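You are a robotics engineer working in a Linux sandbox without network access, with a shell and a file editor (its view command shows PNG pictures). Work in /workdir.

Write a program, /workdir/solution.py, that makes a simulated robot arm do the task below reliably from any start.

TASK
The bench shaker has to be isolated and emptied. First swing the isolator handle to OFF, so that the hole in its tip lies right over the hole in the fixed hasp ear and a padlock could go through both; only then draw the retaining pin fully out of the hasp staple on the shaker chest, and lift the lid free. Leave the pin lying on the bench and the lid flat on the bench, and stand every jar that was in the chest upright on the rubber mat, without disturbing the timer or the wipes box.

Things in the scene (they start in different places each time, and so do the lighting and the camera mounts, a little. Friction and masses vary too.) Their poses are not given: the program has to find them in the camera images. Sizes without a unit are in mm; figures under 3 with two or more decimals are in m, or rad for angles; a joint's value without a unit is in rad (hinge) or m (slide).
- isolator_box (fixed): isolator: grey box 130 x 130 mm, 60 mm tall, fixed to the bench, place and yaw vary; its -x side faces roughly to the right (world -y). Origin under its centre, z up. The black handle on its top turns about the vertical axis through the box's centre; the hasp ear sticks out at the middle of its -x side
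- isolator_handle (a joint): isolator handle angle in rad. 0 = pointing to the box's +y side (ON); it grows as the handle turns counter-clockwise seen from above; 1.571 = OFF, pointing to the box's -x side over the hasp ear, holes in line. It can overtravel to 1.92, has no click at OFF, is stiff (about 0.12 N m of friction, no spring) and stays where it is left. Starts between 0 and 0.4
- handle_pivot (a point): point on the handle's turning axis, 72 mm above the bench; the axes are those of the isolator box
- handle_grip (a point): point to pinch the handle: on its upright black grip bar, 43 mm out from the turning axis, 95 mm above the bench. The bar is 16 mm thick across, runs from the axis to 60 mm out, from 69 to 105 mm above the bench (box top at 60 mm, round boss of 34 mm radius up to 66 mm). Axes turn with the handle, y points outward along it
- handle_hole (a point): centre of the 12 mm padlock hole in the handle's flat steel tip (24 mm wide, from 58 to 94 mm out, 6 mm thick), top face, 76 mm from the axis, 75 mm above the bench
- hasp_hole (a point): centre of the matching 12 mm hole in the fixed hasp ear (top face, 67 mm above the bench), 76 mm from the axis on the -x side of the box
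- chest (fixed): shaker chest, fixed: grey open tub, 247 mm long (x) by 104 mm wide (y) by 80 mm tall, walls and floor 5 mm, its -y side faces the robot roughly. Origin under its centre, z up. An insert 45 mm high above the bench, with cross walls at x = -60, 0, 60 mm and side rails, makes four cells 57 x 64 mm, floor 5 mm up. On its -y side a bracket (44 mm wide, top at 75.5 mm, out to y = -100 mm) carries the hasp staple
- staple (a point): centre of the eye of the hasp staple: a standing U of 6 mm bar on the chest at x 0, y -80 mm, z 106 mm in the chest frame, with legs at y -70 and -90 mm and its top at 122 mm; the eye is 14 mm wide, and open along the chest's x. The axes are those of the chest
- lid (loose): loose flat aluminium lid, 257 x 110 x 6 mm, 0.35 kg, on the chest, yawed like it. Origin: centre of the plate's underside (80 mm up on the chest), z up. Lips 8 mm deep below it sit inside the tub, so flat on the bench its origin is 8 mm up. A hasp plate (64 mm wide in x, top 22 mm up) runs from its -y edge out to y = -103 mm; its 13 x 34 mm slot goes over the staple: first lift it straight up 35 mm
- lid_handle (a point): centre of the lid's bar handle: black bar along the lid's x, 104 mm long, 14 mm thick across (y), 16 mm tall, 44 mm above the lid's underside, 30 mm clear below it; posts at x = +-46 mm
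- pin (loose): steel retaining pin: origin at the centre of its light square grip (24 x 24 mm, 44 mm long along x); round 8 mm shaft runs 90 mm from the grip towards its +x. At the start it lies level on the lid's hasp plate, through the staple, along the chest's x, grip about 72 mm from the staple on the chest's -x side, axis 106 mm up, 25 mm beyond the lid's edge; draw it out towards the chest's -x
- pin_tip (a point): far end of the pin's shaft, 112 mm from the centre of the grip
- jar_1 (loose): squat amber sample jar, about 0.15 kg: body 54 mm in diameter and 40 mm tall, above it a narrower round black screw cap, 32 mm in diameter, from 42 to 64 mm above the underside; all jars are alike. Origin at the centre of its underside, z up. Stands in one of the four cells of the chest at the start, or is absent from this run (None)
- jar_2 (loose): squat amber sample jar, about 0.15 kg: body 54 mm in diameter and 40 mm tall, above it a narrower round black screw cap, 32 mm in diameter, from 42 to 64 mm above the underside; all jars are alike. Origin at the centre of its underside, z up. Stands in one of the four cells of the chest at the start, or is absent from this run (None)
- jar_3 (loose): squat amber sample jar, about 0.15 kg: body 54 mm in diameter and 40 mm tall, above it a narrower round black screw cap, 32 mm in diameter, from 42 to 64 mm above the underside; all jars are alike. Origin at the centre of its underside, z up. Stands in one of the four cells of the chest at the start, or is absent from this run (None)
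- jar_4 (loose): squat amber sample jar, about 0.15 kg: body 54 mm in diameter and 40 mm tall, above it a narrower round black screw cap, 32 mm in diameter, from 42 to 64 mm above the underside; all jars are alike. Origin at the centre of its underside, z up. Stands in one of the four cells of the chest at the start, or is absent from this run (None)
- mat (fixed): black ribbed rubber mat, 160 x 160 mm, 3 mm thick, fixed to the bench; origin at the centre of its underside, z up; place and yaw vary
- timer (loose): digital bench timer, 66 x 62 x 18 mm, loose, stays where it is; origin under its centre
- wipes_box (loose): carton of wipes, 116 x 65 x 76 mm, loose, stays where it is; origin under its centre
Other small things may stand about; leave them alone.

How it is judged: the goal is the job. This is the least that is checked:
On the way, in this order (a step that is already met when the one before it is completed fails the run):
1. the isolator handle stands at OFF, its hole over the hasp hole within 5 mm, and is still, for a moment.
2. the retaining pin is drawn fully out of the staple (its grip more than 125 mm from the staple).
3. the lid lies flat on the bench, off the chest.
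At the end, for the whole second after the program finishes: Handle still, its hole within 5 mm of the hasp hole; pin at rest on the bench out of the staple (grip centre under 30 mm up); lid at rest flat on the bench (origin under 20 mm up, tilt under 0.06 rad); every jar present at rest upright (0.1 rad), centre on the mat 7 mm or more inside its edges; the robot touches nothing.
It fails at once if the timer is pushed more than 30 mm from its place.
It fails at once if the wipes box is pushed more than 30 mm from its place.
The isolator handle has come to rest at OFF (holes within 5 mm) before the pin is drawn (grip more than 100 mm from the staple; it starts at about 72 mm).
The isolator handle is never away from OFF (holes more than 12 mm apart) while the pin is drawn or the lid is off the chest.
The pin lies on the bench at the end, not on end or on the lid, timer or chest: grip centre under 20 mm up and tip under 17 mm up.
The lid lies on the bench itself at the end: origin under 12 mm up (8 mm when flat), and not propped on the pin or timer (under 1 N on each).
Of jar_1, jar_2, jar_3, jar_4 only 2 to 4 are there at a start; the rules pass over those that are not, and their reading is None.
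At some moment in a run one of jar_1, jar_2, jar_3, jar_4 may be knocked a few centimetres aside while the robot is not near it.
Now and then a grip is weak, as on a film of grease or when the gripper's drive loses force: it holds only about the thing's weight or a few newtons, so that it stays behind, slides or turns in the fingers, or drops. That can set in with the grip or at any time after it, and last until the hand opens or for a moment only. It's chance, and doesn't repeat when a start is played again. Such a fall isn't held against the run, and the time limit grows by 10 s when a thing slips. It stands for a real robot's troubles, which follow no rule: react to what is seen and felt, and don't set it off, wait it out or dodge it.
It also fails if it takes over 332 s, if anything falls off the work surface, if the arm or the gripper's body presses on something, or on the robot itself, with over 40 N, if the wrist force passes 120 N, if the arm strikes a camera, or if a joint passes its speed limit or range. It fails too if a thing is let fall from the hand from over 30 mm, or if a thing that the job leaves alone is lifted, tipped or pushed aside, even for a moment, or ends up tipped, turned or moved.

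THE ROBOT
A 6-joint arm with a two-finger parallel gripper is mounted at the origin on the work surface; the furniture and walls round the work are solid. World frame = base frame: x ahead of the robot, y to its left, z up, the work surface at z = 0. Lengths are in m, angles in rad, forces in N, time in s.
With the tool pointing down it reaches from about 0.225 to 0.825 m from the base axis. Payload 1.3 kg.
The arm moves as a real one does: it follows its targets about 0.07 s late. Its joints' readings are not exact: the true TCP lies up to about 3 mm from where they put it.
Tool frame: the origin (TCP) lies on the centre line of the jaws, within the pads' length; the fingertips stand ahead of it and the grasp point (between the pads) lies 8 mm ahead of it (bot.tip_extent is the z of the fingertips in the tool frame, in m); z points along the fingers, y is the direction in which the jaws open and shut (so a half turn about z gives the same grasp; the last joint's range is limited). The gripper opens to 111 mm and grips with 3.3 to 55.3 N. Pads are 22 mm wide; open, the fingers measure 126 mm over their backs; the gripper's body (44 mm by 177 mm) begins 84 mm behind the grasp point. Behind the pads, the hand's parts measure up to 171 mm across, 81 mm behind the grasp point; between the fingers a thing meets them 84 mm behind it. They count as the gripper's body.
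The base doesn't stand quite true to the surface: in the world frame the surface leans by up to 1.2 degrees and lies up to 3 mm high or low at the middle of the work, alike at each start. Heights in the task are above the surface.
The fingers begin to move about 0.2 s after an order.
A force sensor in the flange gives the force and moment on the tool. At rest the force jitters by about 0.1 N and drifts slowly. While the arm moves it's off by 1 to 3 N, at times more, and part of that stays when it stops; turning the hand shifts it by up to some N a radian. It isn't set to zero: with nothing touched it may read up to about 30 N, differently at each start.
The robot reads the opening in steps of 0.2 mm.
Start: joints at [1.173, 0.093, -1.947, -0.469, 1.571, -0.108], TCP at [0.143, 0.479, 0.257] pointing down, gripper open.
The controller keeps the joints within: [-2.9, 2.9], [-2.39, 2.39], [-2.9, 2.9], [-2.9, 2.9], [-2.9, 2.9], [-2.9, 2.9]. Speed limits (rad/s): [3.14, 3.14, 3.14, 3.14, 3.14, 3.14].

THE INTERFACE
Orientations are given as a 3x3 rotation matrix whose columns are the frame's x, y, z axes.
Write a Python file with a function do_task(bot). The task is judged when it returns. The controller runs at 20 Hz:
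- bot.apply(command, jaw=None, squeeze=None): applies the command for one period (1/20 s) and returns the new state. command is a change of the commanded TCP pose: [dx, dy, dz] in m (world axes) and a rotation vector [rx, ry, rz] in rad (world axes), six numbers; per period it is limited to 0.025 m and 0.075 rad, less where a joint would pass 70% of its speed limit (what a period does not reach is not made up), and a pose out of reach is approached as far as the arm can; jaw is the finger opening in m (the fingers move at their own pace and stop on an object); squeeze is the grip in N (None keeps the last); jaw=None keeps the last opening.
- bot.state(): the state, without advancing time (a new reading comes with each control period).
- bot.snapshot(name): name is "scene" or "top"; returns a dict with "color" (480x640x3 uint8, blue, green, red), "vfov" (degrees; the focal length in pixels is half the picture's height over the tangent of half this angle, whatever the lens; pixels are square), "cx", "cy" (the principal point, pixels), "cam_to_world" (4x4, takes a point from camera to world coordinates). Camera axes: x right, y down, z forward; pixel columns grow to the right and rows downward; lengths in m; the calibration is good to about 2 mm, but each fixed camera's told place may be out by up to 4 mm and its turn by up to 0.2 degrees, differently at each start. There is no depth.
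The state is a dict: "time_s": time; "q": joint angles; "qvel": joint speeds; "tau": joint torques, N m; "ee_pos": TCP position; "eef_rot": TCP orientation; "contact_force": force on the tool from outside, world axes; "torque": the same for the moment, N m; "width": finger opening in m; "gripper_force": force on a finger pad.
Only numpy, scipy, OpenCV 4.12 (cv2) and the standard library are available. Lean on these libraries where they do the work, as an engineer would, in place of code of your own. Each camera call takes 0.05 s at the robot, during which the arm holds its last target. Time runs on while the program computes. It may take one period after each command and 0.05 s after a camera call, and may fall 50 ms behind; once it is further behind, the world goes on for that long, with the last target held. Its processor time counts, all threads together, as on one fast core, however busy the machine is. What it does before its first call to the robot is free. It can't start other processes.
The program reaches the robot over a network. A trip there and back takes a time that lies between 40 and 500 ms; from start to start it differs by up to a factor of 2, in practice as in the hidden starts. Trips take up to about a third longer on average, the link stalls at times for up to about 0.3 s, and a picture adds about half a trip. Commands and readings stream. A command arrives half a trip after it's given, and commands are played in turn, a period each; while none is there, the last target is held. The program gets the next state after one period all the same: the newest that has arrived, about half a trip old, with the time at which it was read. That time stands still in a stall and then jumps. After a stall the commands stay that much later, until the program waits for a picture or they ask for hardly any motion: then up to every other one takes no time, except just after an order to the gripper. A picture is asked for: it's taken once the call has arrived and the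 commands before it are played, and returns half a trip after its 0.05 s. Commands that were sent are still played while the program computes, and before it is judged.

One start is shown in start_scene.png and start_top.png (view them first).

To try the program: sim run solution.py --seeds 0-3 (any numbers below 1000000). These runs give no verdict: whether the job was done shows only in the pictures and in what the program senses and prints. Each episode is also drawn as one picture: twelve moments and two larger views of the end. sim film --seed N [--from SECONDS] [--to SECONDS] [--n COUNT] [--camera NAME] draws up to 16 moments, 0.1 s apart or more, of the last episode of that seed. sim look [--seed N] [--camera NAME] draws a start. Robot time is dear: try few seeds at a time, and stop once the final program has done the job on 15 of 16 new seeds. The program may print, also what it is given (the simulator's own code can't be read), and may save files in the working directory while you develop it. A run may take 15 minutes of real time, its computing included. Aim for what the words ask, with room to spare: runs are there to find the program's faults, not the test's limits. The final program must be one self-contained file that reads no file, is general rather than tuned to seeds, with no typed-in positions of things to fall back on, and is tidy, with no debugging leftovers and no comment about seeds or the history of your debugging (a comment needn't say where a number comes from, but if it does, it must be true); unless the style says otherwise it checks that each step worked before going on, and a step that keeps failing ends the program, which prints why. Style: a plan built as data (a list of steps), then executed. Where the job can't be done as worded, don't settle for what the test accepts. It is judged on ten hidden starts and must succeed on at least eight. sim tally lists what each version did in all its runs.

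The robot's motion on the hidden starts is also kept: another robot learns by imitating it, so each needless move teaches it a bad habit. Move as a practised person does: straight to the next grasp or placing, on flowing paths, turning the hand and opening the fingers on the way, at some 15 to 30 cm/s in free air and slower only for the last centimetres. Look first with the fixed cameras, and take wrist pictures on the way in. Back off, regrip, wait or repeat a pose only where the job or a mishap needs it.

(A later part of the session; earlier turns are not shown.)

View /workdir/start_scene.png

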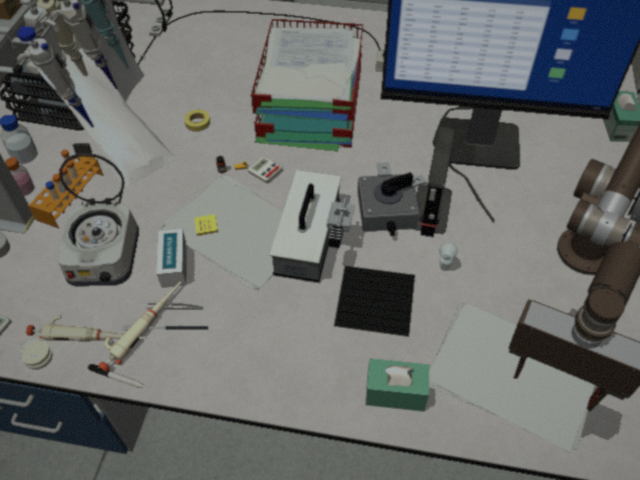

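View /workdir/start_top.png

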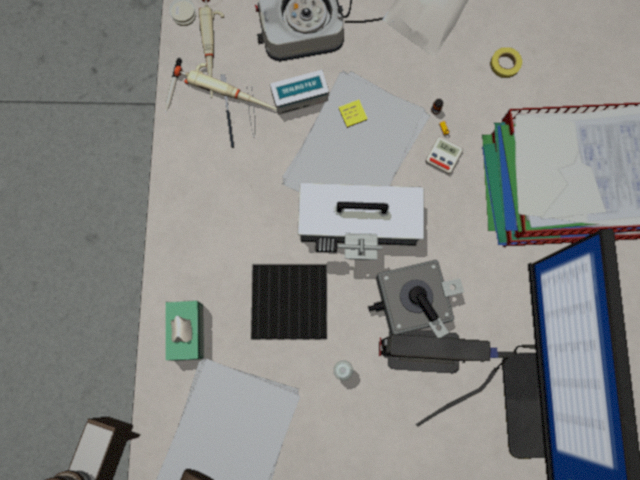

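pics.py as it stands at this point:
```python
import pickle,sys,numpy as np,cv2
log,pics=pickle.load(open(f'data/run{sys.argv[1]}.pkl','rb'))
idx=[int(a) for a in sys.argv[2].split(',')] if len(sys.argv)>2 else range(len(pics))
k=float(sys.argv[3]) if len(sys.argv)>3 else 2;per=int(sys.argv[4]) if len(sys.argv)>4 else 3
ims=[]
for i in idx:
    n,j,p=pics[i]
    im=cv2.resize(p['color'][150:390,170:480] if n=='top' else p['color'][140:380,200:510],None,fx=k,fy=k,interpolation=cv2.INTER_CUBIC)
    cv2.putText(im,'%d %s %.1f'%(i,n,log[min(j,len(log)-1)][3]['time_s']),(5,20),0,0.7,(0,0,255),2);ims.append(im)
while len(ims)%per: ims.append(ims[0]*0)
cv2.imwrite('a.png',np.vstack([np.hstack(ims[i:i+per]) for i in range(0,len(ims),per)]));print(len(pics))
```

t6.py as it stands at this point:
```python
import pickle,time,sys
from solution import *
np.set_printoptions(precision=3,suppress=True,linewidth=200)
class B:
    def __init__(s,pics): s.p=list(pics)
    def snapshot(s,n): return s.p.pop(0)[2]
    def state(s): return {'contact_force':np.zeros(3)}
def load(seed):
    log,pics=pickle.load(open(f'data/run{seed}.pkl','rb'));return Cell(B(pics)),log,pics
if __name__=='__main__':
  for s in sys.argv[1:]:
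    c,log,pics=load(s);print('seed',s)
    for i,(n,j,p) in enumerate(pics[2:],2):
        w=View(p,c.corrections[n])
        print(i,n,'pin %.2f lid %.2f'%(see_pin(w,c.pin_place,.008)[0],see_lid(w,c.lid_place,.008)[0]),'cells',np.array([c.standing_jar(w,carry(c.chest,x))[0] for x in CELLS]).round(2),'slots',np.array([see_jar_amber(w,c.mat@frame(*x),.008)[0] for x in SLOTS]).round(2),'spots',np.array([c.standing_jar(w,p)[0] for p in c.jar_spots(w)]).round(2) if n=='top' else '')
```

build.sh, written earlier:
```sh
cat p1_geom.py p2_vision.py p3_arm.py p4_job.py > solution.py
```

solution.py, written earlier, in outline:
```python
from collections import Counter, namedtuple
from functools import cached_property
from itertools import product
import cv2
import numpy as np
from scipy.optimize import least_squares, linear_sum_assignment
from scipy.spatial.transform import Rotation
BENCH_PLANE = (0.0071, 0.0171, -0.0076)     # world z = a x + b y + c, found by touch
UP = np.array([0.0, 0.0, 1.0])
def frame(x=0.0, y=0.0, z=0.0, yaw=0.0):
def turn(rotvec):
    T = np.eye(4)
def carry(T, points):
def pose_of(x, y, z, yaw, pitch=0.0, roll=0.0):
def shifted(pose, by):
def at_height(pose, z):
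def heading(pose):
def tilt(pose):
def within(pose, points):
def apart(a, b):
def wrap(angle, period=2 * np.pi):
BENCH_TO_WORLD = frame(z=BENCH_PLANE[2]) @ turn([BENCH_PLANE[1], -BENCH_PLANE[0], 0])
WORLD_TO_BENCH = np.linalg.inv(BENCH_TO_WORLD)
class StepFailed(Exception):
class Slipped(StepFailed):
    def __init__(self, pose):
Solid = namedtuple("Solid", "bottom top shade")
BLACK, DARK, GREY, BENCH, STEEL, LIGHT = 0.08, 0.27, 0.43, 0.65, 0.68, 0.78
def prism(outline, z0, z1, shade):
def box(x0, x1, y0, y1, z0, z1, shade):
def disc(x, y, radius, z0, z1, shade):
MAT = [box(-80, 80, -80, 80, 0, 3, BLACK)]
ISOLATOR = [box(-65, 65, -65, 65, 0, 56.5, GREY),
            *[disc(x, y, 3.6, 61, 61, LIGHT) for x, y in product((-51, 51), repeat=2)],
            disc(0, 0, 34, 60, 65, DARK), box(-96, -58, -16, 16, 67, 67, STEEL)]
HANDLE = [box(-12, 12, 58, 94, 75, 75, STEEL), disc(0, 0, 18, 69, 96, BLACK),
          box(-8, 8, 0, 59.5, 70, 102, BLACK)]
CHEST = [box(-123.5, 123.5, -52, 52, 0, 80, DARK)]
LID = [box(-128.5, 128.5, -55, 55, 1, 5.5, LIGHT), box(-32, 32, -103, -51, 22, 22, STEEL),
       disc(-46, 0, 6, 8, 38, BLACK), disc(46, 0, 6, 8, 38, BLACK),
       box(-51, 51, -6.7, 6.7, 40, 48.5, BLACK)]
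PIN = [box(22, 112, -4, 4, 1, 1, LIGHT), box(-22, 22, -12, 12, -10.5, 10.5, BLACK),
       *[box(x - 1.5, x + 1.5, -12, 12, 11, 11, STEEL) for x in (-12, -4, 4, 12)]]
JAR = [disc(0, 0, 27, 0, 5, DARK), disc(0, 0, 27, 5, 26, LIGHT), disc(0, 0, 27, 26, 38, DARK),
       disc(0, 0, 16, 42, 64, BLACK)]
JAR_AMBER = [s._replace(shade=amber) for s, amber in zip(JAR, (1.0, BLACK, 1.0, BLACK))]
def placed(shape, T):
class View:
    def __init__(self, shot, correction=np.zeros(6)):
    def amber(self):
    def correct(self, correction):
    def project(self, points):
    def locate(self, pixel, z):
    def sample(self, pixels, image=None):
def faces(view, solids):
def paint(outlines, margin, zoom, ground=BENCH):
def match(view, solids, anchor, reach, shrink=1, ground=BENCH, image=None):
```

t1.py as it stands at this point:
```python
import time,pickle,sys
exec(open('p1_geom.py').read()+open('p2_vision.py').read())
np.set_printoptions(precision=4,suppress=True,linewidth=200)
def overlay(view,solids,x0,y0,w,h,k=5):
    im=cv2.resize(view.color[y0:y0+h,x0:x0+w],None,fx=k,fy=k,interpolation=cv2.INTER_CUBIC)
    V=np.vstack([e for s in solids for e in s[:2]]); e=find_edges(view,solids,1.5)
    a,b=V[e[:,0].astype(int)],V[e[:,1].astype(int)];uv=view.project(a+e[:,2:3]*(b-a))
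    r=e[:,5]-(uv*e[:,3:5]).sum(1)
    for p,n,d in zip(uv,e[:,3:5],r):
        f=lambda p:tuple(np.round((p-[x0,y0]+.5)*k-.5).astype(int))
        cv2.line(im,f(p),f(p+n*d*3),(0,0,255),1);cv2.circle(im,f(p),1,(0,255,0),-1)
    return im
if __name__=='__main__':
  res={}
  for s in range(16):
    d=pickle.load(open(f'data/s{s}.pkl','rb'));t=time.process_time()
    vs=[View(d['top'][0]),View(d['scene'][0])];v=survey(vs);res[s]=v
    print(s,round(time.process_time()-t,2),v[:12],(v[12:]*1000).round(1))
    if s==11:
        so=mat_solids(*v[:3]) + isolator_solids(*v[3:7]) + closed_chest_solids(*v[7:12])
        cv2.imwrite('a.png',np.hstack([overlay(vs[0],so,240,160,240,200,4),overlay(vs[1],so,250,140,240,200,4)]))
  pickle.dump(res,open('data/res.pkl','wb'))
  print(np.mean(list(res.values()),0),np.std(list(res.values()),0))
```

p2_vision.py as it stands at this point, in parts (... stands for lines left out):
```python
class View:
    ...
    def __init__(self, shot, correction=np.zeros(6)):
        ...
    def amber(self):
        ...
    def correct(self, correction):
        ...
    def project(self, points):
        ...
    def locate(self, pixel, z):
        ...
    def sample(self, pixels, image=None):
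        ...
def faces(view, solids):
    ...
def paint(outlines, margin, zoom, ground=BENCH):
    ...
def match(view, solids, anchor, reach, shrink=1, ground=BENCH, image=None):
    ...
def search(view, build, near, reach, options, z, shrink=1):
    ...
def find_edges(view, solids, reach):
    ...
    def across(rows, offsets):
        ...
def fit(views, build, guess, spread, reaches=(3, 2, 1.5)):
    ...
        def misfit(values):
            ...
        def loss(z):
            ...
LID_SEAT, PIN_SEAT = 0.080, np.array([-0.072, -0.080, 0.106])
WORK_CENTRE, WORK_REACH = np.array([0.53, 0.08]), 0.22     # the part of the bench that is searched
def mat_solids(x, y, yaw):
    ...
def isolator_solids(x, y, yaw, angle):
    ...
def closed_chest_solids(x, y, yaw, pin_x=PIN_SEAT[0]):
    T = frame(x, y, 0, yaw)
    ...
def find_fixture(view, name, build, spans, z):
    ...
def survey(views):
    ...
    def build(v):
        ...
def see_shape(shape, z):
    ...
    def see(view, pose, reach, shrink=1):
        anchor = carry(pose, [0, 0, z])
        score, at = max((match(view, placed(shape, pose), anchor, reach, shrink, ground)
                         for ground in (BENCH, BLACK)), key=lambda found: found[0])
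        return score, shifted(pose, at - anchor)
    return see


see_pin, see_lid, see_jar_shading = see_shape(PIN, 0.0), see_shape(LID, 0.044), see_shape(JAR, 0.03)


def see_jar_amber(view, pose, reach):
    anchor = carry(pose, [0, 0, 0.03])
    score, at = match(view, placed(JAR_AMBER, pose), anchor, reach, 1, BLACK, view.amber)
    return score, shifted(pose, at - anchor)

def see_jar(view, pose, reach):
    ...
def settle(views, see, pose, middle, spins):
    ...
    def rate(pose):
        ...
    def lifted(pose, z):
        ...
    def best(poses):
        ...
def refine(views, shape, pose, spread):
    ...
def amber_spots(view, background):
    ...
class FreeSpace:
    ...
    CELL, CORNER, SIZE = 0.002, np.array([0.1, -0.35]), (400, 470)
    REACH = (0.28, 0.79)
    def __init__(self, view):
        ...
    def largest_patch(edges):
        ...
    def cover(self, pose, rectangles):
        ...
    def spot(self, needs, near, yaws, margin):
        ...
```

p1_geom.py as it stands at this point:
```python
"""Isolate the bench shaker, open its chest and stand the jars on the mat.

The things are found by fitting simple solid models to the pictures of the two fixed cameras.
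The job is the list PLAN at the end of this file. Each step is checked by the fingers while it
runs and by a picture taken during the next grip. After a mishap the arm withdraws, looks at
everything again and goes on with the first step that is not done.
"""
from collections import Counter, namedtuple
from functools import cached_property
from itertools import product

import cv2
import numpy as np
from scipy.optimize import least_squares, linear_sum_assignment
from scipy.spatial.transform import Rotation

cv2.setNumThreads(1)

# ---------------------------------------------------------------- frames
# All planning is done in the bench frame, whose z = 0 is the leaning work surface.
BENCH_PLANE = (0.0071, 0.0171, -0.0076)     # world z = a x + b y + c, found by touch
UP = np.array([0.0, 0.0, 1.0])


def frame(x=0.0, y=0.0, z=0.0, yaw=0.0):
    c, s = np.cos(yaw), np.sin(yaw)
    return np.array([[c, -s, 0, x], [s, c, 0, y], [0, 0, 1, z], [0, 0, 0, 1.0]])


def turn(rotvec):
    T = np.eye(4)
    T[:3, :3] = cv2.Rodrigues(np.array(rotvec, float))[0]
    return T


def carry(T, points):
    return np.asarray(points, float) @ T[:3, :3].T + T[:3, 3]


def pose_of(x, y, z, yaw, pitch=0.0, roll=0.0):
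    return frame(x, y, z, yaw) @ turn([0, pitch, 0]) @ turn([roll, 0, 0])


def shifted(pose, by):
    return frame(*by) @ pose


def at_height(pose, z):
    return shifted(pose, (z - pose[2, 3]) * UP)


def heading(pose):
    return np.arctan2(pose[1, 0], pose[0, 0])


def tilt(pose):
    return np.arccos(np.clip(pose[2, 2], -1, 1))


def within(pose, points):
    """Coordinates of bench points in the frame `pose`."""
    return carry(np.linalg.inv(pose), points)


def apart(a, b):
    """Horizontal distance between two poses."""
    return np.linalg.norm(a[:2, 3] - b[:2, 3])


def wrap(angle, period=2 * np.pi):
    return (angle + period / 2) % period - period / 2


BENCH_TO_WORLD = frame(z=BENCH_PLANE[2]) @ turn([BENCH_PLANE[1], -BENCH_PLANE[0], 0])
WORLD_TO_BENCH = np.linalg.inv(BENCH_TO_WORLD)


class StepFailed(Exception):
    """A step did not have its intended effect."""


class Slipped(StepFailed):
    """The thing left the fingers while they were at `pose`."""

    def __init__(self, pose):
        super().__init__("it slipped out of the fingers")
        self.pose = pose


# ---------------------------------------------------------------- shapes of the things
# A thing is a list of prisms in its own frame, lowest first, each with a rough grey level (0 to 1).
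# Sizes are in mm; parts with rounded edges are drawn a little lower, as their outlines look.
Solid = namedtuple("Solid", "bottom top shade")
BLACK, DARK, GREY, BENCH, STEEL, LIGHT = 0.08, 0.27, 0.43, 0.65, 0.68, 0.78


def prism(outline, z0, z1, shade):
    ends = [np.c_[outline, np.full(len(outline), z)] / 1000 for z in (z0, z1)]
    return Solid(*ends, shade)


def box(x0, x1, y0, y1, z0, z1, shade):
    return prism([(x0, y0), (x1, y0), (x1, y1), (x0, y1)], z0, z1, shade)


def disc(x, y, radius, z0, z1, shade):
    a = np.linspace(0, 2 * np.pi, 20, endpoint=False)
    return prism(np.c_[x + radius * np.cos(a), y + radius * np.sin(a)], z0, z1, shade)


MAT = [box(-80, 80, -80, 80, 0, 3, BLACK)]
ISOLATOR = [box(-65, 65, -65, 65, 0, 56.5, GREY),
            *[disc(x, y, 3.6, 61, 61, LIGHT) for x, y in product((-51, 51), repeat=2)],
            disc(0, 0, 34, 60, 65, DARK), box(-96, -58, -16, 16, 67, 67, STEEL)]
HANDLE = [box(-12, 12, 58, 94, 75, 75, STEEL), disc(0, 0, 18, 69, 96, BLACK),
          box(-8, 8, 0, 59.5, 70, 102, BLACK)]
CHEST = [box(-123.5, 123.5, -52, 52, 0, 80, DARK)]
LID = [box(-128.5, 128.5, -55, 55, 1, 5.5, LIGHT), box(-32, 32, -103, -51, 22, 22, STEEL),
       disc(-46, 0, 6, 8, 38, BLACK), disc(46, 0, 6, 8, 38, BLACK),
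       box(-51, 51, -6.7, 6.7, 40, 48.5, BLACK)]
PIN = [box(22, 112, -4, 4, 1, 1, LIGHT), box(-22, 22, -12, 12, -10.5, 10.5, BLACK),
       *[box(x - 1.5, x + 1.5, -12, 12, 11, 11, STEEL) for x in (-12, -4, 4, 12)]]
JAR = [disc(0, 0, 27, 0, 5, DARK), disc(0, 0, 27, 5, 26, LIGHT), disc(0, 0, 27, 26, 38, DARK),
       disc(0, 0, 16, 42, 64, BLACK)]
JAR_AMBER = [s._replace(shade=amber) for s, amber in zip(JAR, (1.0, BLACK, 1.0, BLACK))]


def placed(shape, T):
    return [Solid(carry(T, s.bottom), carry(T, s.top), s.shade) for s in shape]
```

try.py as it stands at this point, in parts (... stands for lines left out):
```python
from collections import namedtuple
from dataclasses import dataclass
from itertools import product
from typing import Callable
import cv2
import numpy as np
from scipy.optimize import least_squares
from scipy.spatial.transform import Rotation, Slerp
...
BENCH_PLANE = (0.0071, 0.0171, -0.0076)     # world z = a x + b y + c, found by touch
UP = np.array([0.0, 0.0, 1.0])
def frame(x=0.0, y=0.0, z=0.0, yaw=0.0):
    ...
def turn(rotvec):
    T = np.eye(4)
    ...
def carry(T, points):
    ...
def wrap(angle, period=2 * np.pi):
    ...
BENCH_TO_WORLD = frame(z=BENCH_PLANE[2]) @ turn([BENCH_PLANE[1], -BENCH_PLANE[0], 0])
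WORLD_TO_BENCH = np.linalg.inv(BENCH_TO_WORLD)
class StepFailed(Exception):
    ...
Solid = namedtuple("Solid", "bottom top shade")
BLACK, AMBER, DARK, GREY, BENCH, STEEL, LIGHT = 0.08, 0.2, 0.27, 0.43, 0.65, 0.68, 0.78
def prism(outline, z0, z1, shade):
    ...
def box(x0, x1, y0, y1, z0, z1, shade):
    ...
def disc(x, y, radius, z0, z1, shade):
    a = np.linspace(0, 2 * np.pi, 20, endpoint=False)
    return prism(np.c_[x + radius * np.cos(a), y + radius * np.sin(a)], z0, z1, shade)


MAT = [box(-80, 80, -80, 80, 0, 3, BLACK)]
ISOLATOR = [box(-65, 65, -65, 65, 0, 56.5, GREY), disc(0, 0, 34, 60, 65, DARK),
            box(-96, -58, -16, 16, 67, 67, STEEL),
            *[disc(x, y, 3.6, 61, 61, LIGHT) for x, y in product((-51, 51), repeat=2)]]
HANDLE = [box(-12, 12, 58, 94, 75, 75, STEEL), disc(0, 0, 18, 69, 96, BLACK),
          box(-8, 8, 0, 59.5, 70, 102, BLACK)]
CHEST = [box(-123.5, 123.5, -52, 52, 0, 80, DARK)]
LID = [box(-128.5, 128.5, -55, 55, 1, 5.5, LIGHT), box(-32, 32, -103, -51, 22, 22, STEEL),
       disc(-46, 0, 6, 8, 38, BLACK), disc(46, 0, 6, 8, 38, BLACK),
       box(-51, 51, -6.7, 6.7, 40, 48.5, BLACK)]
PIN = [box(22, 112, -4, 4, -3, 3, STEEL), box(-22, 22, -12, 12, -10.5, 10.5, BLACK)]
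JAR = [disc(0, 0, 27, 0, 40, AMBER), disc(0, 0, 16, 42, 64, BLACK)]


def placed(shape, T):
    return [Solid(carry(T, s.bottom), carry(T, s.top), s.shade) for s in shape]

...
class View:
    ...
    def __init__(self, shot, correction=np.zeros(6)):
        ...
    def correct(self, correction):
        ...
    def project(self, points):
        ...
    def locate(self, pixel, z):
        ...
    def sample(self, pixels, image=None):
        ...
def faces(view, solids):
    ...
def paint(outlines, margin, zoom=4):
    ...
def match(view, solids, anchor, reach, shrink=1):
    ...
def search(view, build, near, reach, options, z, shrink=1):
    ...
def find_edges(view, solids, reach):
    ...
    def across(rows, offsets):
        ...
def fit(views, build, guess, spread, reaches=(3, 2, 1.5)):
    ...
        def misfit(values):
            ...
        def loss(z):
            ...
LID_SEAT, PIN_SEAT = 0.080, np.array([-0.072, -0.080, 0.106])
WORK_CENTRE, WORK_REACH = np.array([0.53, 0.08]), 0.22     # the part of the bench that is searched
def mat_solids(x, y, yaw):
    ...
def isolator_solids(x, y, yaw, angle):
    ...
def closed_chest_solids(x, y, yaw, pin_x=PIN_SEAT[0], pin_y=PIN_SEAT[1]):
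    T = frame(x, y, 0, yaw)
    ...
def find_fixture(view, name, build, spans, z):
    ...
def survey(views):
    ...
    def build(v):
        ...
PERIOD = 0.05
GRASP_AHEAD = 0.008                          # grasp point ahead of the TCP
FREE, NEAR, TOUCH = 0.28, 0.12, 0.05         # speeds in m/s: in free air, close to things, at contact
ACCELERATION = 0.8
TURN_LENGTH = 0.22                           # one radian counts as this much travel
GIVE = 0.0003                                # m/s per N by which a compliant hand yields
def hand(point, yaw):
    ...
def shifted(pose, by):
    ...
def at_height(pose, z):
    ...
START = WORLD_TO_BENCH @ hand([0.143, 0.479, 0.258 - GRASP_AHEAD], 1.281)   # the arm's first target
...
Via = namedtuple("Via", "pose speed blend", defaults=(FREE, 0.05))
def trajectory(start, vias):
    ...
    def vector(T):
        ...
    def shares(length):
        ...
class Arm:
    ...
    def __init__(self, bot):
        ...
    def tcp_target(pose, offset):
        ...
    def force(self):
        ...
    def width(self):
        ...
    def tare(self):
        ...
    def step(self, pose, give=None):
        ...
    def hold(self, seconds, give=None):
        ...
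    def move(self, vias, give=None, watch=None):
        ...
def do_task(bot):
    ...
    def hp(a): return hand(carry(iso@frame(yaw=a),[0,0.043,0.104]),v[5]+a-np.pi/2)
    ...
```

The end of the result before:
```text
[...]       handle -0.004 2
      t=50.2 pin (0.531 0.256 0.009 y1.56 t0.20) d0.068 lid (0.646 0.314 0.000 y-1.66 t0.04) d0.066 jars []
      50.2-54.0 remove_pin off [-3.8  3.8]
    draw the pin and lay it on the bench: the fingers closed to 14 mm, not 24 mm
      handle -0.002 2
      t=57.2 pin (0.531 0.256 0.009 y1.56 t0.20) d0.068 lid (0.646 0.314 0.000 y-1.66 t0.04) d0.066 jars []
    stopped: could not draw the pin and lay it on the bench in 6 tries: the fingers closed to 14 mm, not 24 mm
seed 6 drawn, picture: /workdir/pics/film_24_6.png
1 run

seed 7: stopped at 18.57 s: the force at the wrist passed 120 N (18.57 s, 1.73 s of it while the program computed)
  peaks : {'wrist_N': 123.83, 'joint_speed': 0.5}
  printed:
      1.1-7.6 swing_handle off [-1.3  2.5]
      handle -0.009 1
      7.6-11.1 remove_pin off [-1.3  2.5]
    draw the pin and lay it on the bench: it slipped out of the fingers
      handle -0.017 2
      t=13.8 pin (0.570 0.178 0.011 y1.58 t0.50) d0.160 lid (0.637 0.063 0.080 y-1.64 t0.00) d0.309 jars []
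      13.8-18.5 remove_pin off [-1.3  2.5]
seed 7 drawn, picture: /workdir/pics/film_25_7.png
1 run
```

```bash
cd /workdir; python3 pics.py 5 3,4,6,7 3 2; cp a.png b5.png; python3 pics.py 6 4,5 3 2; cp a.png b6.png;  python3 pics.py 7 3,4 3 2; python3 -c "
import cv2,numpy as np
cv2.imwrite('b.png',np.vstack([cv2.imread('b6.png'),cv2.imread('a.png')]))"
```

View /workdir/b5.png

View /workdir/b.png

View /workdir/pics/film_23_5.png

```text
8
16
5
```

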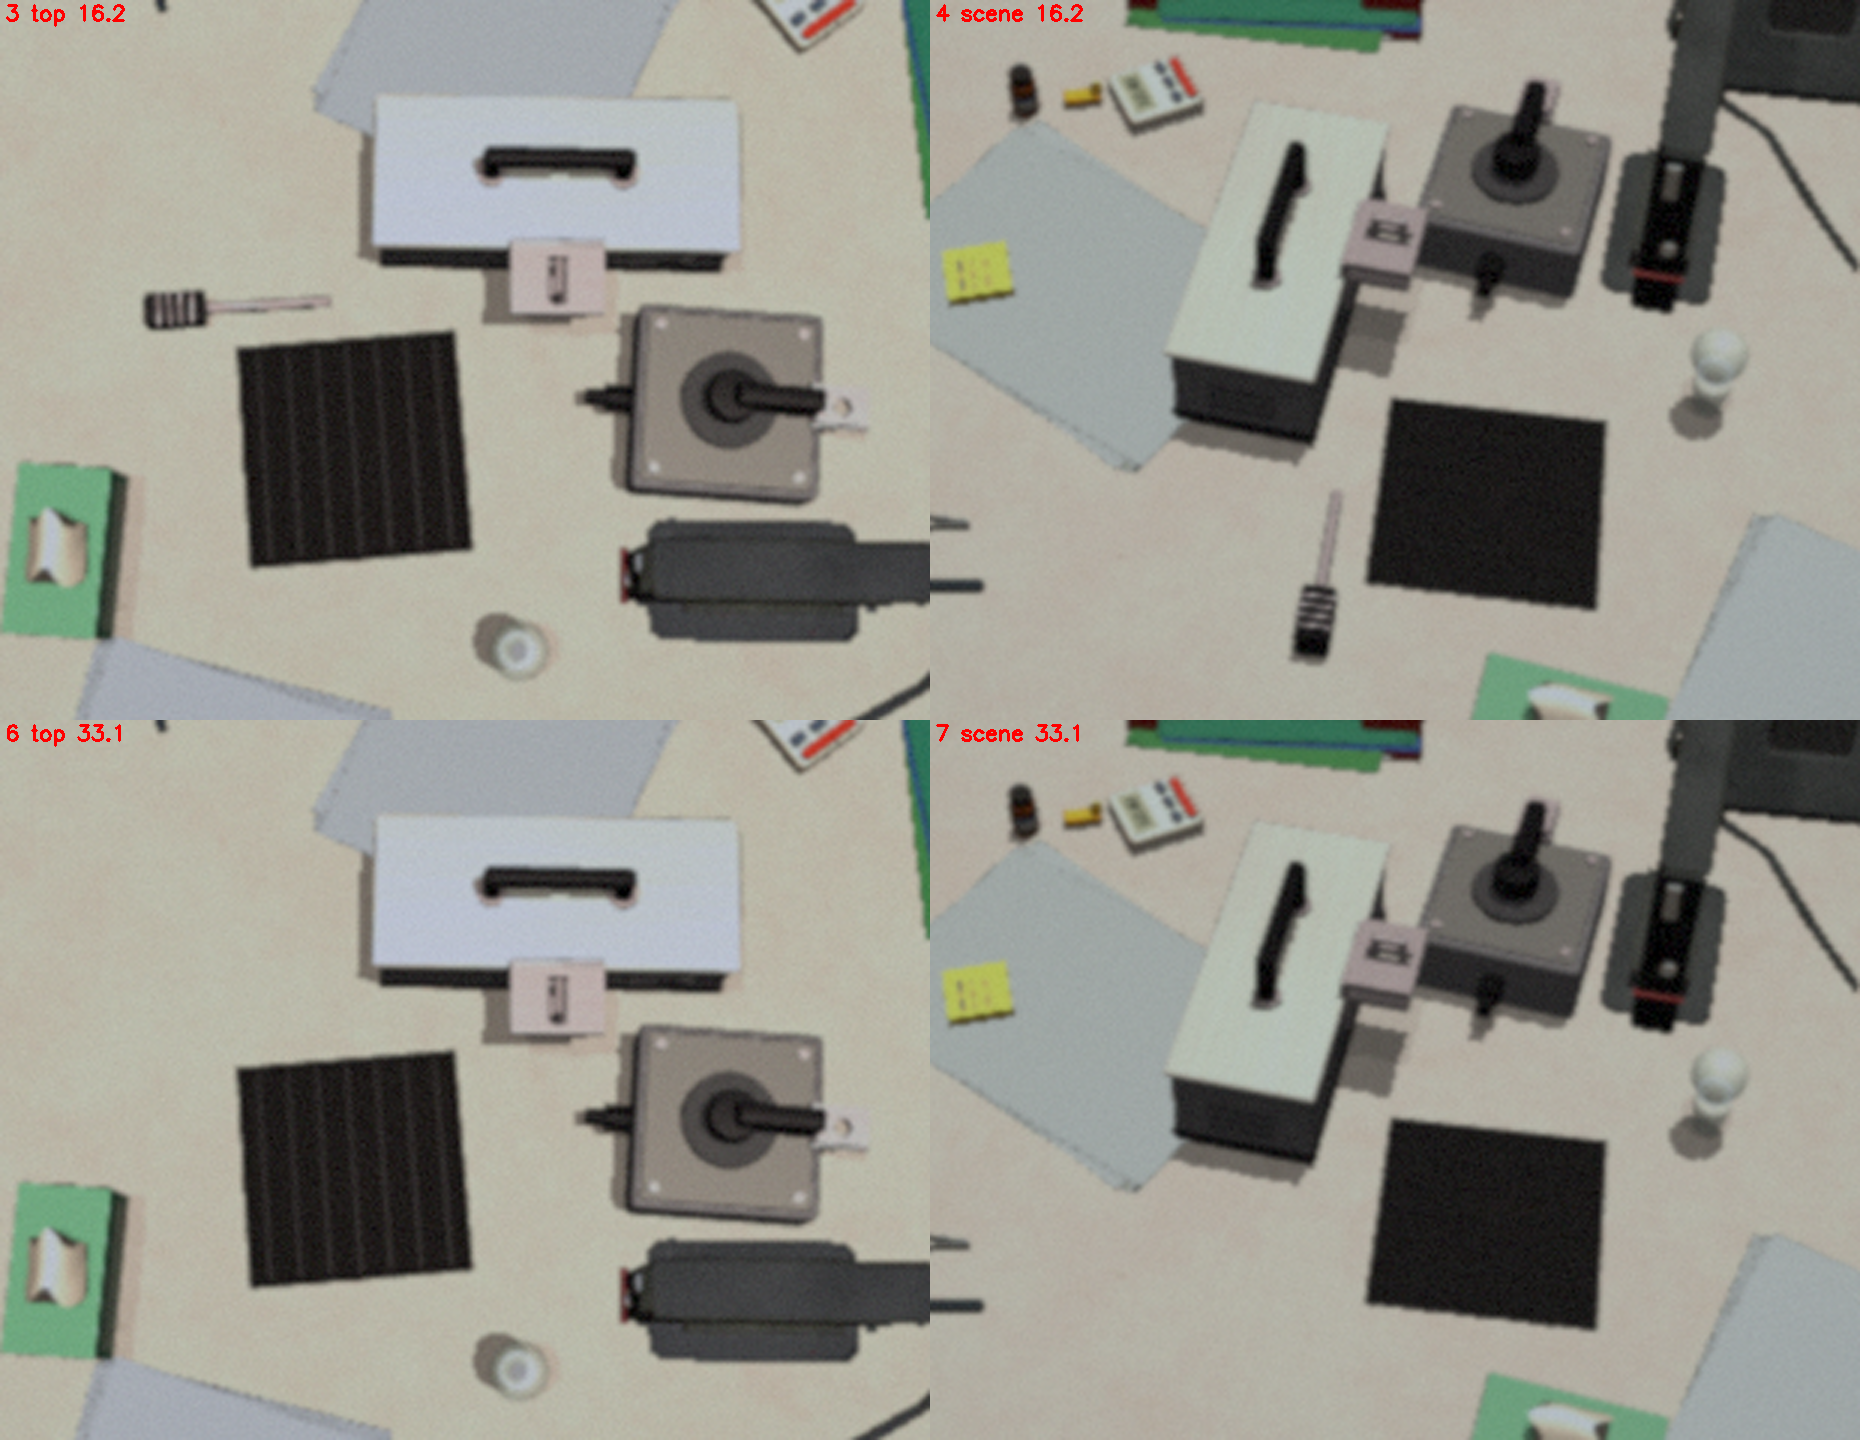

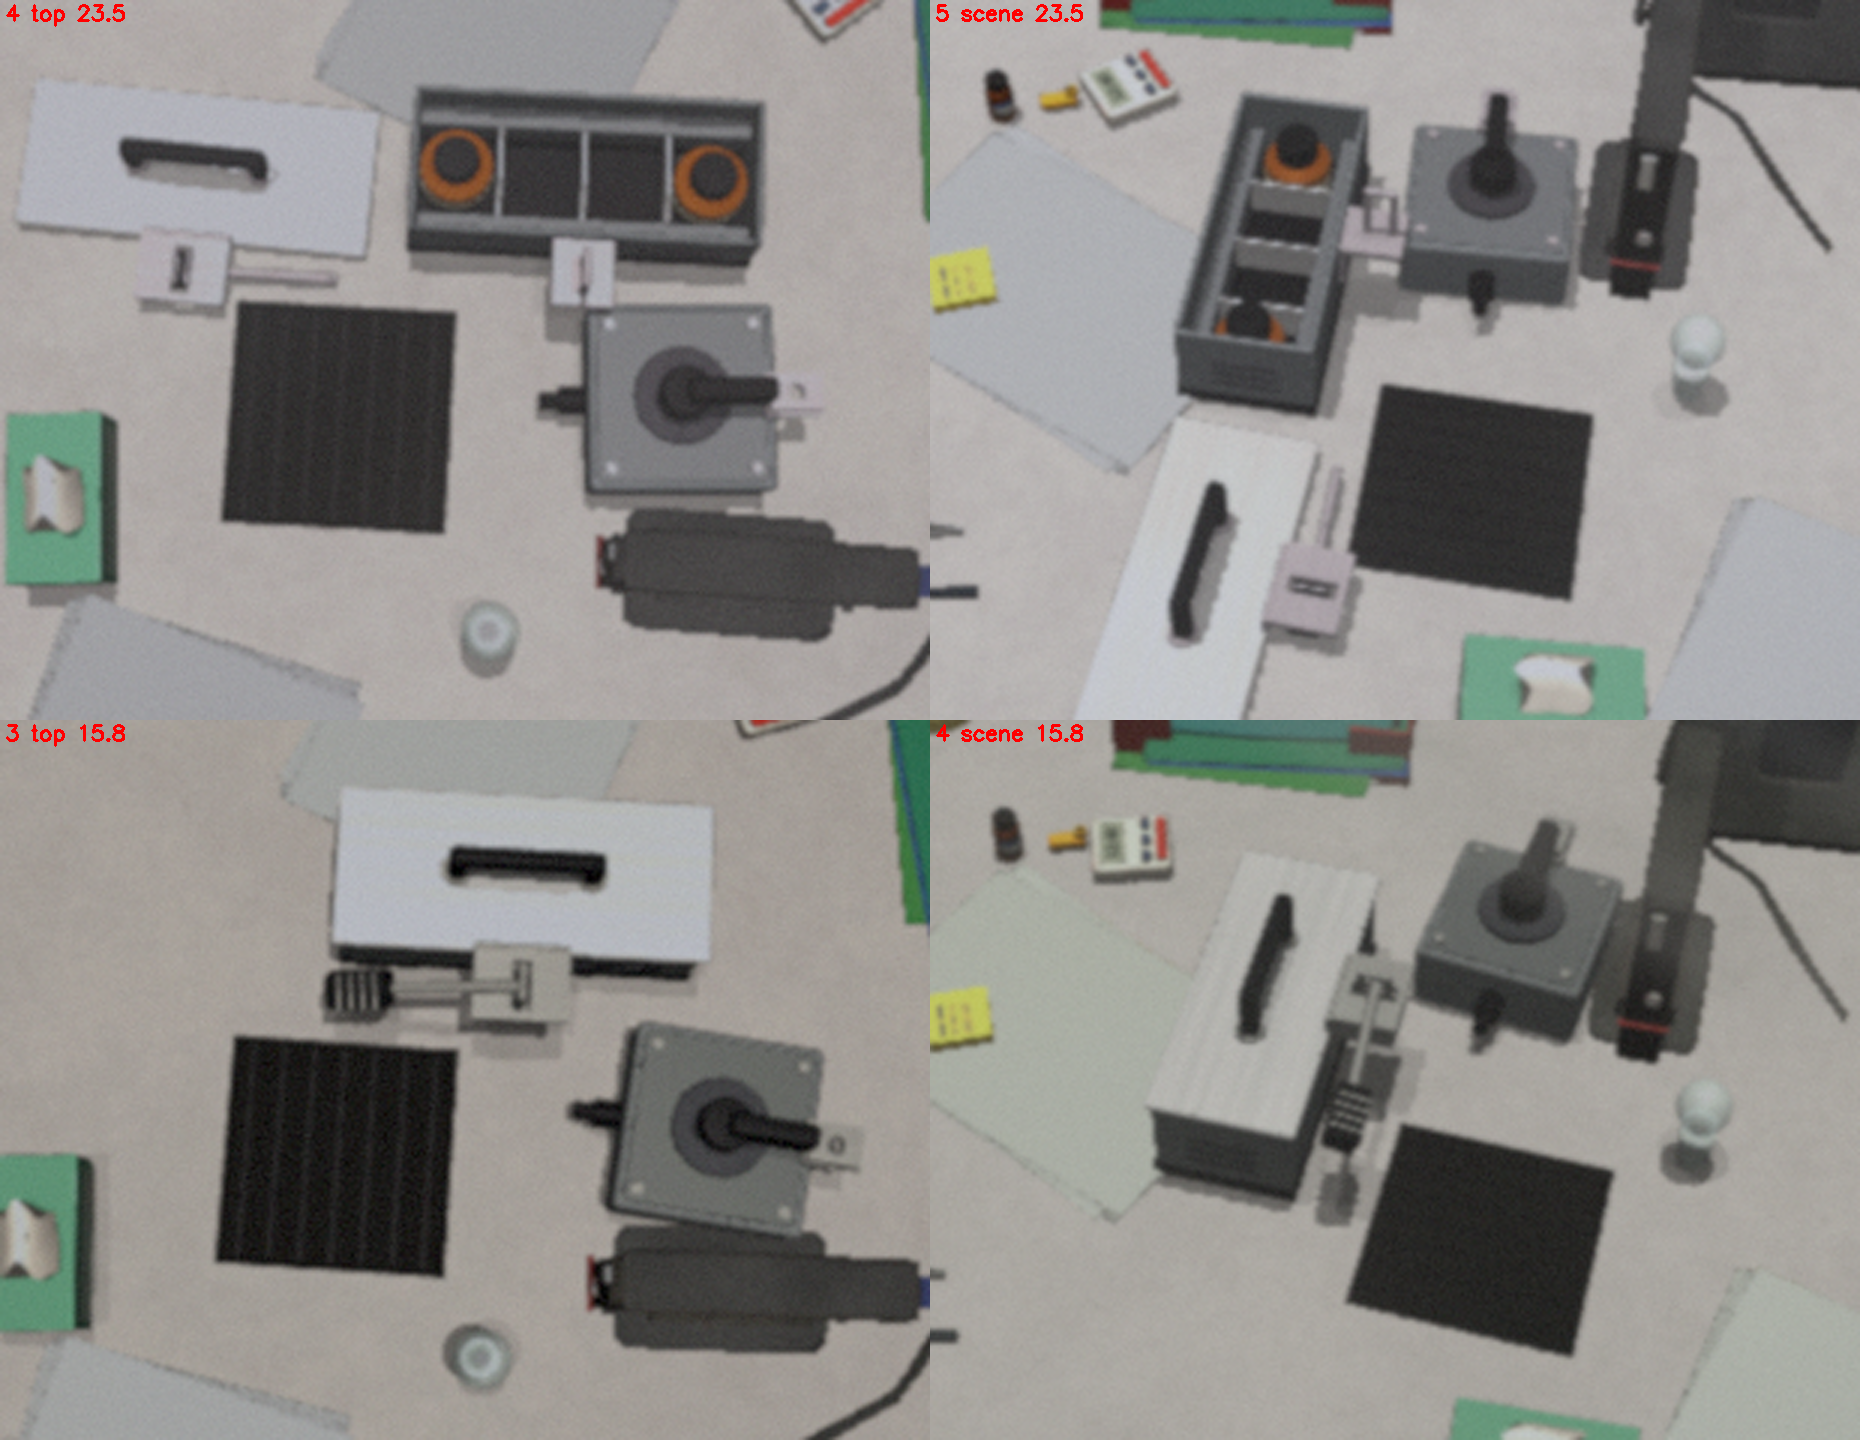

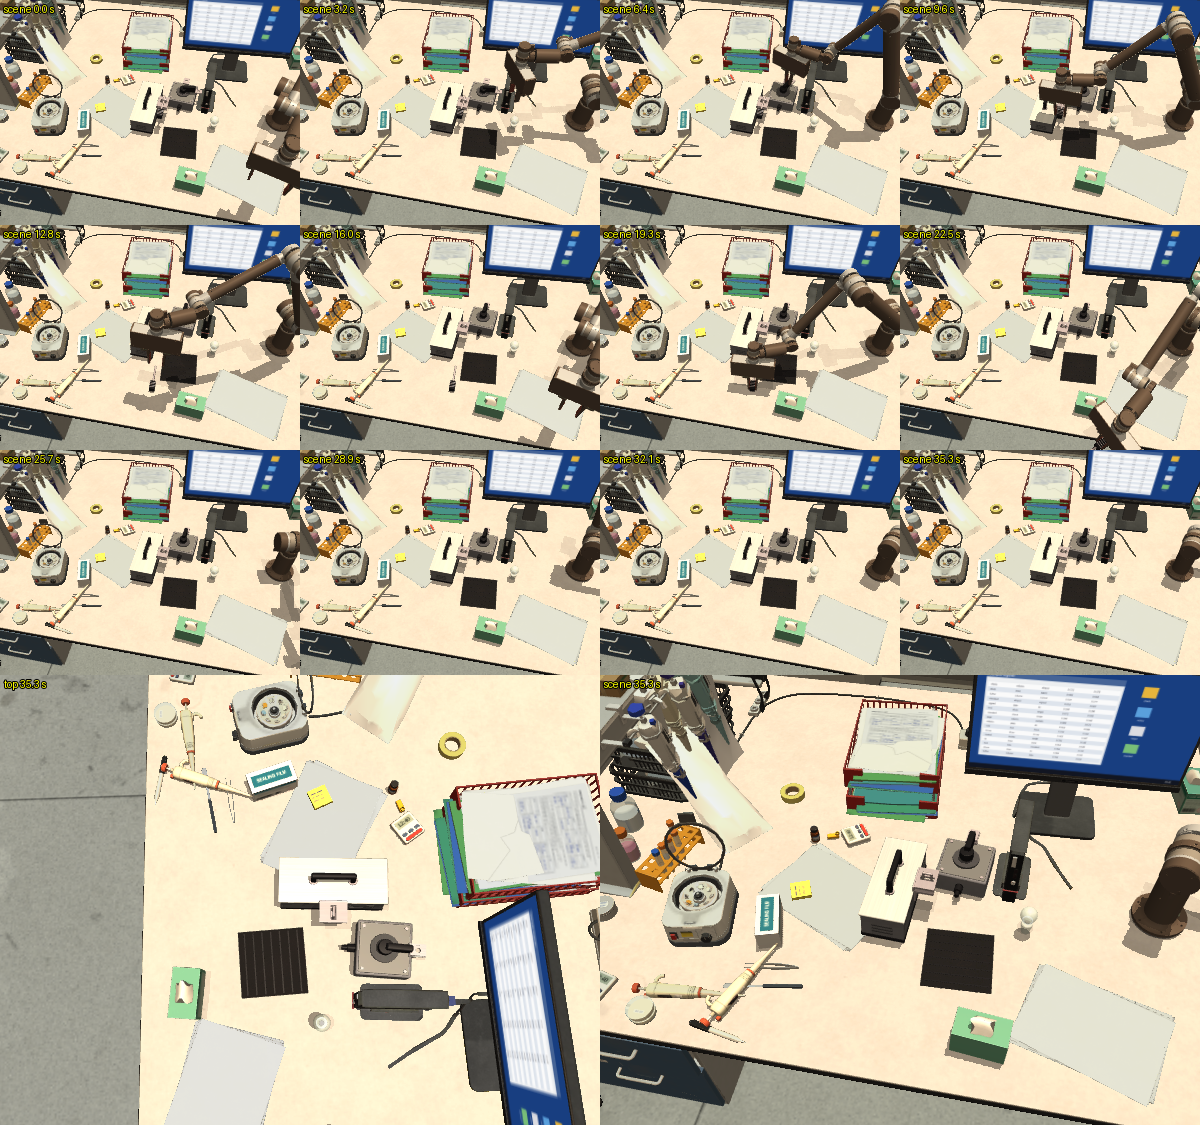

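```bash
cd /workdir; for s in 5 6 7; do cp data/run$s.pkl data/runf$s.pkl; done; cat > t7.py <<'E'
from t6 import *
import solution as S
GRIP=PIN[1:]
def mk(ground,rim):
    pass
src=open('solution.py').read()
for s,i in (('f5',3),('f5',6),('f6',4),('f7',3),('1',7),('2',8),('3',7),('4',9),('4',0),('1',0)):
    c,log,pics=load(s);top,side=[View(pics[i+k][2],c.corrections[n]) for k,n in enumerate(('top','scene'))]
    t=time.process_time()
    def stripes(v): return v.grey-cv2.GaussianBlur(v.grey,(0,0),1.2)
    out=[]
    for yaw in np.arange(0,np.pi,np.pi/16):
        T=c.chest@frame(-0.15,-0.04,0.04,yaw)
        for g in (BENCH,BLACK):
            sc,at=match(top,placed(GRIP,T),T[:3,3],0.25,1,g);out.append((round(sc,2),g,at.round(3).tolist(),round(yaw,2)))
    out.sort(reverse=True);print(s,i,round(time.process_time()-t,2),out[:3],[o for o in out if o[1]==BLACK][:1])
    if i==0 or s=='4':
        T=c.pin if i==0 else c.pin_place
        print(top.sample(top.project(carry(T,np.array([[[x,0,.011] for x in np.arange(-.028,.029,.002)]])))).round())
E
OMP_NUM_THREADS=1 python3 t7.py
```

```text
f5 3 0.48 [(0.89, 0.65, [0.562, 0.33, 0.04], np.float64(0.0)), (0.88, 0.65, [0.562, 0.33, 0.04], np.float64(0.2)), (0.76, 0.65, [0.562, 0.33, 0.04], np.float64(2.95))] [(0.62, 0.08, [0.563, 0.077, 0.04], np.float64(0.0))]
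f5 6 0.48 [(0.62, 0.08, [0.563, 0.077, 0.04], np.float64(0.0)), (0.61, 0.65, [0.661, 0.02, 0.04], np.float64(2.95)), (0.61, 0.08, [0.395, 0.415, 0.04], np.float64(1.37))] [(0.62, 0.08, [0.563, 0.077, 0.04], np.float64(0.0))]
f6 4 0.52 [(0.68, 0.65, [0.645, -0.064, 0.04], np.float64(0.79)), (0.65, 0.65, [0.645, -0.064, 0.04], np.float64(0.59)), (0.64, 0.65, [0.645, -0.064, 0.04], np.float64(0.98))] [(0.64, 0.08, [0.401, 0.405, 0.04], np.float64(1.57))]
f7 3 0.53 [(0.72, 0.65, [0.564, 0.178, 0.04], np.float64(0.0)), (0.65, 0.65, [0.561, 0.178, 0.04], np.float64(0.2)), (0.63, 0.65, [0.561, 0.178, 0.04], np.float64(2.95))] [(0.63, 0.08, [0.396, 0.405, 0.04], np.float64(1.37))]
1 7 0.52 [(0.91, 0.65, [0.561, 0.305, 0.04], np.float64(0.0)), (0.83, 0.65, [0.559, 0.305, 0.04], np.float64(2.95)), (0.81, 0.65, [0.561, 0.305, 0.04], np.float64(0.2))] [(0.65, 0.08, [0.39, 0.419, 0.04], np.float64(2.95))]
2 8 0.55 [(0.88, 0.65, [0.575, 0.316, 0.04], np.float64(0.0)), (0.8, 0.65, [0.575, 0.316, 0.04], np.float64(2.95)), (0.76, 0.65, [0.575, 0.316, 0.04], np.float64(0.2))] [(0.7, 0.08, [0.396, 0.419, 0.04], np.float64(1.77))]
3 7 0.52 [(0.88, 0.65, [0.556, 0.326, 0.04], np.float64(0.0)), (0.83, 0.65, [0.556, 0.326, 0.04], np.float64(2.95)), (0.8, 0.65, [0.554, 0.326, 0.04], np.float64(0.2))] [(0.53, 0.08, [0.397, 0.012, 0.04], np.float64(1.57))]
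4 9 0.55 [(0.91, 0.65, [0.584, 0.318, 0.04], np.float64(0.0)), (0.84, 0.65, [0.584, 0.318, 0.04], np.float64(2.95)), (0.8, 0.65, [0.584, 0.318, 0.04], np.float64(0.2))] [(0.61, 0.08, [0.386, 0.433, 0.04], np.float64(1.57))]
[[179. 190. 179. 140.  87.  48.  44.  73. 100.  94.  63.  80.  96.  84.  71.  85.  97.  81.  66.  90. 122. 109.  63.  33.  33.  66. 127. 162. 172.]]
4 0 0.58 [(0.61, 0.65, [0.654, 0.008, 0.04], np.float64(0.0)), (0.61, 0.08, [0.386, 0.433, 0.04], np.float64(1.57)), (0.61, 0.08, [0.386, 0.433, 0.04], np.float64(1.37))] [(0.61, 0.08, [0.386, 0.433, 0.04], np.float64(1.57))]
[[141. 148. 149. 128.  82.  43.  49.  87. 115.  93.  62.  77. 100.  83.  59.  74.  93.  77.  58.  75.  95.  81.  50.  34.  49.  97. 141. 159. 162.]]
1 0 0.54 [(0.66, 0.08, [0.411, -0.071, 0.04], np.float64(1.57)), (0.65, 0.65, [0.646, -0.012, 0.04], np.float64(0.0)), (0.64, 0.08, [0.411, -0.071, 0.04], np.float64(1.37))] [(0.66, 0.08, [0.411, -0.071, 0.04], np.float64(1.57))]
[[100.  97.  77.  44.  23.  30.  47.  81.  89.  63.  52.  76.  87.  67.  51.  73.  84.  61.  44.  70.  89.  71.  40.  34.  62. 104. 128. 134. 139.]]
```

```bash
cd /workdir; python3 - <<'E'
t=open('p2_vision.py').read()
t=t.replace('''see_pin, see_lid, see_jar_shading = see_shape(PIN, 0.0), see_shape(LID, 0.044), see_shape(JAR, 0.03)
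''','''see_lid, see_jar_shading = see_shape(LID, 0.044), see_shape(JAR, 0.03)


def see_pin(view, pose, reach):
    """Score a pose of the pin by the four light ribs on its black grip; blind to end for end."""
    step = 0.001 if reach < 0.05 else 0.0015
    along, across = (step * np.arange(-n, n + 1) for n in np.round(np.array([0.02, 0.008]) / step))
    ribs = sum(np.exp(-0.5 * ((along - x) / 0.0021) ** 2) for x in (-0.0123, -0.0041, 0.0041, 0.0123))
    drawing = np.tile(ribs - ribs.mean(), (len(across), 1)).astype(np.float32)
    n = round(reach / step)
    x, y = np.meshgrid(*(step * np.arange(-n - len(a) // 2, n + len(a) // 2 + 1) for a in (along, across)))
    patch = view.sample(view.project(carry(pose, np.dstack([x, y, np.full_like(x, 0.011)]))))
    depth = cv2.matchTemplate(patch, drawing, cv2.TM_CCORR) / (drawing ** 2).sum()
    level = cv2.matchTemplate(patch, np.ones_like(drawing), cv2.TM_CCORR) / drawing.size
    scores = (cv2.matchTemplate(patch, drawing, cv2.TM_CCOEFF_NORMED)
              * np.clip(depth / 20, 0, 1) * (level < 0.75 * np.median(view.grey[::8, ::8])))
    _, score, _, at = cv2.minMaxLoc(scores)
    return score, pose @ frame(*(step * (np.array(at) - n)))


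def shaft_evidence(view, background, pose):
    """How clearly a line that is not in the background runs where the pin's shaft would be."""
    x, y = np.meshgrid(np.arange(0.035, 0.108, 0.003), np.arange(-0.008, 0.0081, 0.002))
    pixels = view.project(carry(pose, np.dstack([x, y, 0 * x])))
    now, before = (view.sample(pixels, v.color).astype(float) for v in (view, background))
    profiles = [np.median(p - p.mean(0), axis=1) for p in (now, now - before)]
    return min(np.linalg.norm(p - (p[0] + p[-1]) / 2, axis=1)[2:-2].mean() for p in profiles)
''')
t=t.replace("ribs - ribs.mean()","ribs - ribs.mean()")
open('p2_vision.py','w').write(t)
t=open('p1_geom.py').read()
t=t.replace('''box(-22, 22, -12, 12, -10.5, 10.5, BLACK),
       *[box(x - 1.5, x + 1.5, -12, 12, 11, 11, STEEL) for x in (-12, -4, 4, 12)]]''','''box(-22, 22, -12, 12, -10.5, 10.5, BLACK)]''')
open('p1_geom.py','w').write(t)
E
sh build.sh
cat > t7.py <<'E'
from t6 import *
for s,i in (('f5',3),('f5',6),('f6',4),('f7',3),('1',7),('2',8),('3',7),('4',9),('4',0),('1',0),('2',0),('3',0)):
    c,log,pics=load(s);top,side=[View(pics[i+k][2],c.corrections[n]) for k,n in enumerate(('top','scene'))]
    t=time.process_time()
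    out=[]
    for yaw in np.arange(0,np.pi,np.pi/24):
        sc,T=see_pin(top,c.chest@frame(-0.15,-0.04,0.05,yaw),0.22);out.append((round(sc,2),T[:2,3].round(3).tolist(),round(float(yaw),2),T))
    out.sort(reverse=True,key=lambda o:o[0]);far=[o for o in out if apart(o[3],out[0][3])>0.03]
    print(s,i,round(time.process_time()-t,2),out[0][:3],far[0][:3])
    sc,T=settle([top,side],see_pin,out[0][3],np.zeros(3),[(UP,0.15),(Y,0.4)])
    print('    ',round(sc,2),T[:3,3],round(heading(T),2),round(T[2,0],2),see_pin(top,T,.003)[0],see_pin(side,T,.003)[0],'chest',within(c.chest,T[:3,3]))
    bg=[View(pics[k][2],c.corrections[n]) for k,n in enumerate(('top','scene'))]
    for fl in (0,np.pi):
        r=max(((sum(shaft_evidence(v,b,P) for v,b in zip((top,side),bg)),y,p) for y in heading(T)+fl+np.linspace(-.15,.15,11) for p in np.linspace(-.8,.1,10) for P in [pose_of(*T[:3,3],y,p)]));print('       ',np.array(r))
E
OMP_NUM_THREADS=1 python3 t7.py
```

```text
f5 3 0.19 (0.87, [0.558, 0.328], 0.13) (0.67, [0.466, -0.009], 0.39)
     0.84 [0.565 0.334 0.019] -1.53 -0.17 0.8831964135169983 0.6741557121276855 chest [-0.273 -0.092  0.019]
        [92.875 -1.531  0.   ]
        [77.256  1.761 -0.8  ]
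f5 6 0.13 (0.69, [0.479, -0.008], 0.13) (0.63, [0.526, -0.036], 1.96)
     0.72 [ 0.483 -0.011  0.041] -1.61 0.18 0.7033167481422424 0.7151696085929871 chest [ 0.076 -0.155  0.041]
        [50.915 -1.734 -0.3  ]
        [ 5.995  1.618 -0.6  ]
f6 4 0.15 (0.71, [0.479, 0.014], 0.0) (0.71, [0.431, -0.029], 1.57)
     0.74 [0.481 0.012 0.04 ] -1.6 0.2 0.7191380262374878 0.7315306067466736 chest [ 0.027 -0.156  0.04 ]
        [17.837 -1.721 -0.4  ]
        [ 4.457  1.51  -0.8  ]
f7 3 0.14 (0.92, [0.559, 0.179], 0.13) (0.58, [0.536, 0.148], 1.83)
     0.91 [0.553 0.177 0.086] -1.66 0.1 0.8937435150146484 0.8061599135398865 chest [-0.108 -0.091  0.086]
        [53.756 -1.784 -0.8  ]
        [53.996  1.627 -0.7  ]
1 7 0.14 (0.87, [0.559, 0.302], 0.0) (0.7, [0.506, -0.019], 2.75)
     0.83 [0.565 0.308 0.013] -1.51 -0.15 0.9014420509338379 0.7572501301765442 chest [-0.288 -0.039  0.013]
        [123.636  -1.505   0.1  ]
        [84.913  1.726  0.   ]
2 8 0.15 (0.78, [0.573, 0.314], 3.01) (0.75, [0.443, -0.05], 1.83)
     0.87 [0.58  0.321 0.013] 1.47 0.18 0.8499267101287842 0.8980820775032043 chest [-0.278 -0.08   0.013]
        [53.385  1.41  -0.4  ]
        [102.738   4.612   0.   ]
3 7 0.14 (0.84, [0.553, 0.324], 0.0) (0.6, [0.596, -0.053], 1.31)
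     0.84 [0.557 0.331 0.018] -1.55 -0.2 0.8512264490127563 0.8317437171936035 chest [-0.305 -0.064  0.018]
        [96.726 -1.519  0.1  ]
        [71.614  1.743 -0.8  ]
4 9 0.14 (0.83, [0.58, 0.317], 0.0) (0.74, [0.482, -0.014], 0.13)
     0.86 [0.587 0.324 0.012] -1.68 -0.2 0.8595914244651794 0.8690202832221985 chest [-0.273 -0.082  0.012]
        [113.518  -1.653   0.1  ]
        [106.011   1.549  -0.2  ]
4 0 0.13 (0.95, [0.582, 0.121], 0.0) (0.72, [0.472, -0.014], 0.26)
     0.88 [0.57  0.122 0.109] -1.67 0.0 0.93232262134552 0.8253732323646545 chest [-0.07  -0.077  0.109]
        [ 0.    -1.524  0.1  ]
        [0.    1.618 0.1  ]
1 0 0.14 (0.94, [0.556, 0.088], 0.0) (0.7, [0.504, -0.019], 2.75)
     0.87 [0.544 0.09  0.109] -1.45 0.0 0.9536556601524353 0.7878358364105225 chest [-0.072 -0.078  0.109]
        [ 0.  -1.3  0.1]
        [0.    1.842 0.1  ]
2 0 0.14 (0.96, [0.573, 0.117], 0.0) (0.73, [0.442, -0.035], 1.7)
     0.9 [0.562 0.119 0.112] -1.65 -0.08 0.9558053016662598 0.7270349860191345 chest [-0.076 -0.077  0.112]
        [ 0.    -1.503  0.1  ]
        [0.    1.639 0.1  ]
3 0 0.14 (0.95, [0.553, 0.095], 0.0) (0.54, [0.439, -0.034], 1.57)
     0.88 [0.545 0.097 0.103] -1.54 0.0 0.9463074207305908 0.7263921499252319 chest [-0.071 -0.081  0.103]
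        [ 0.   -1.39  0.1 ]
        [0.    1.752 0.1  ]
```

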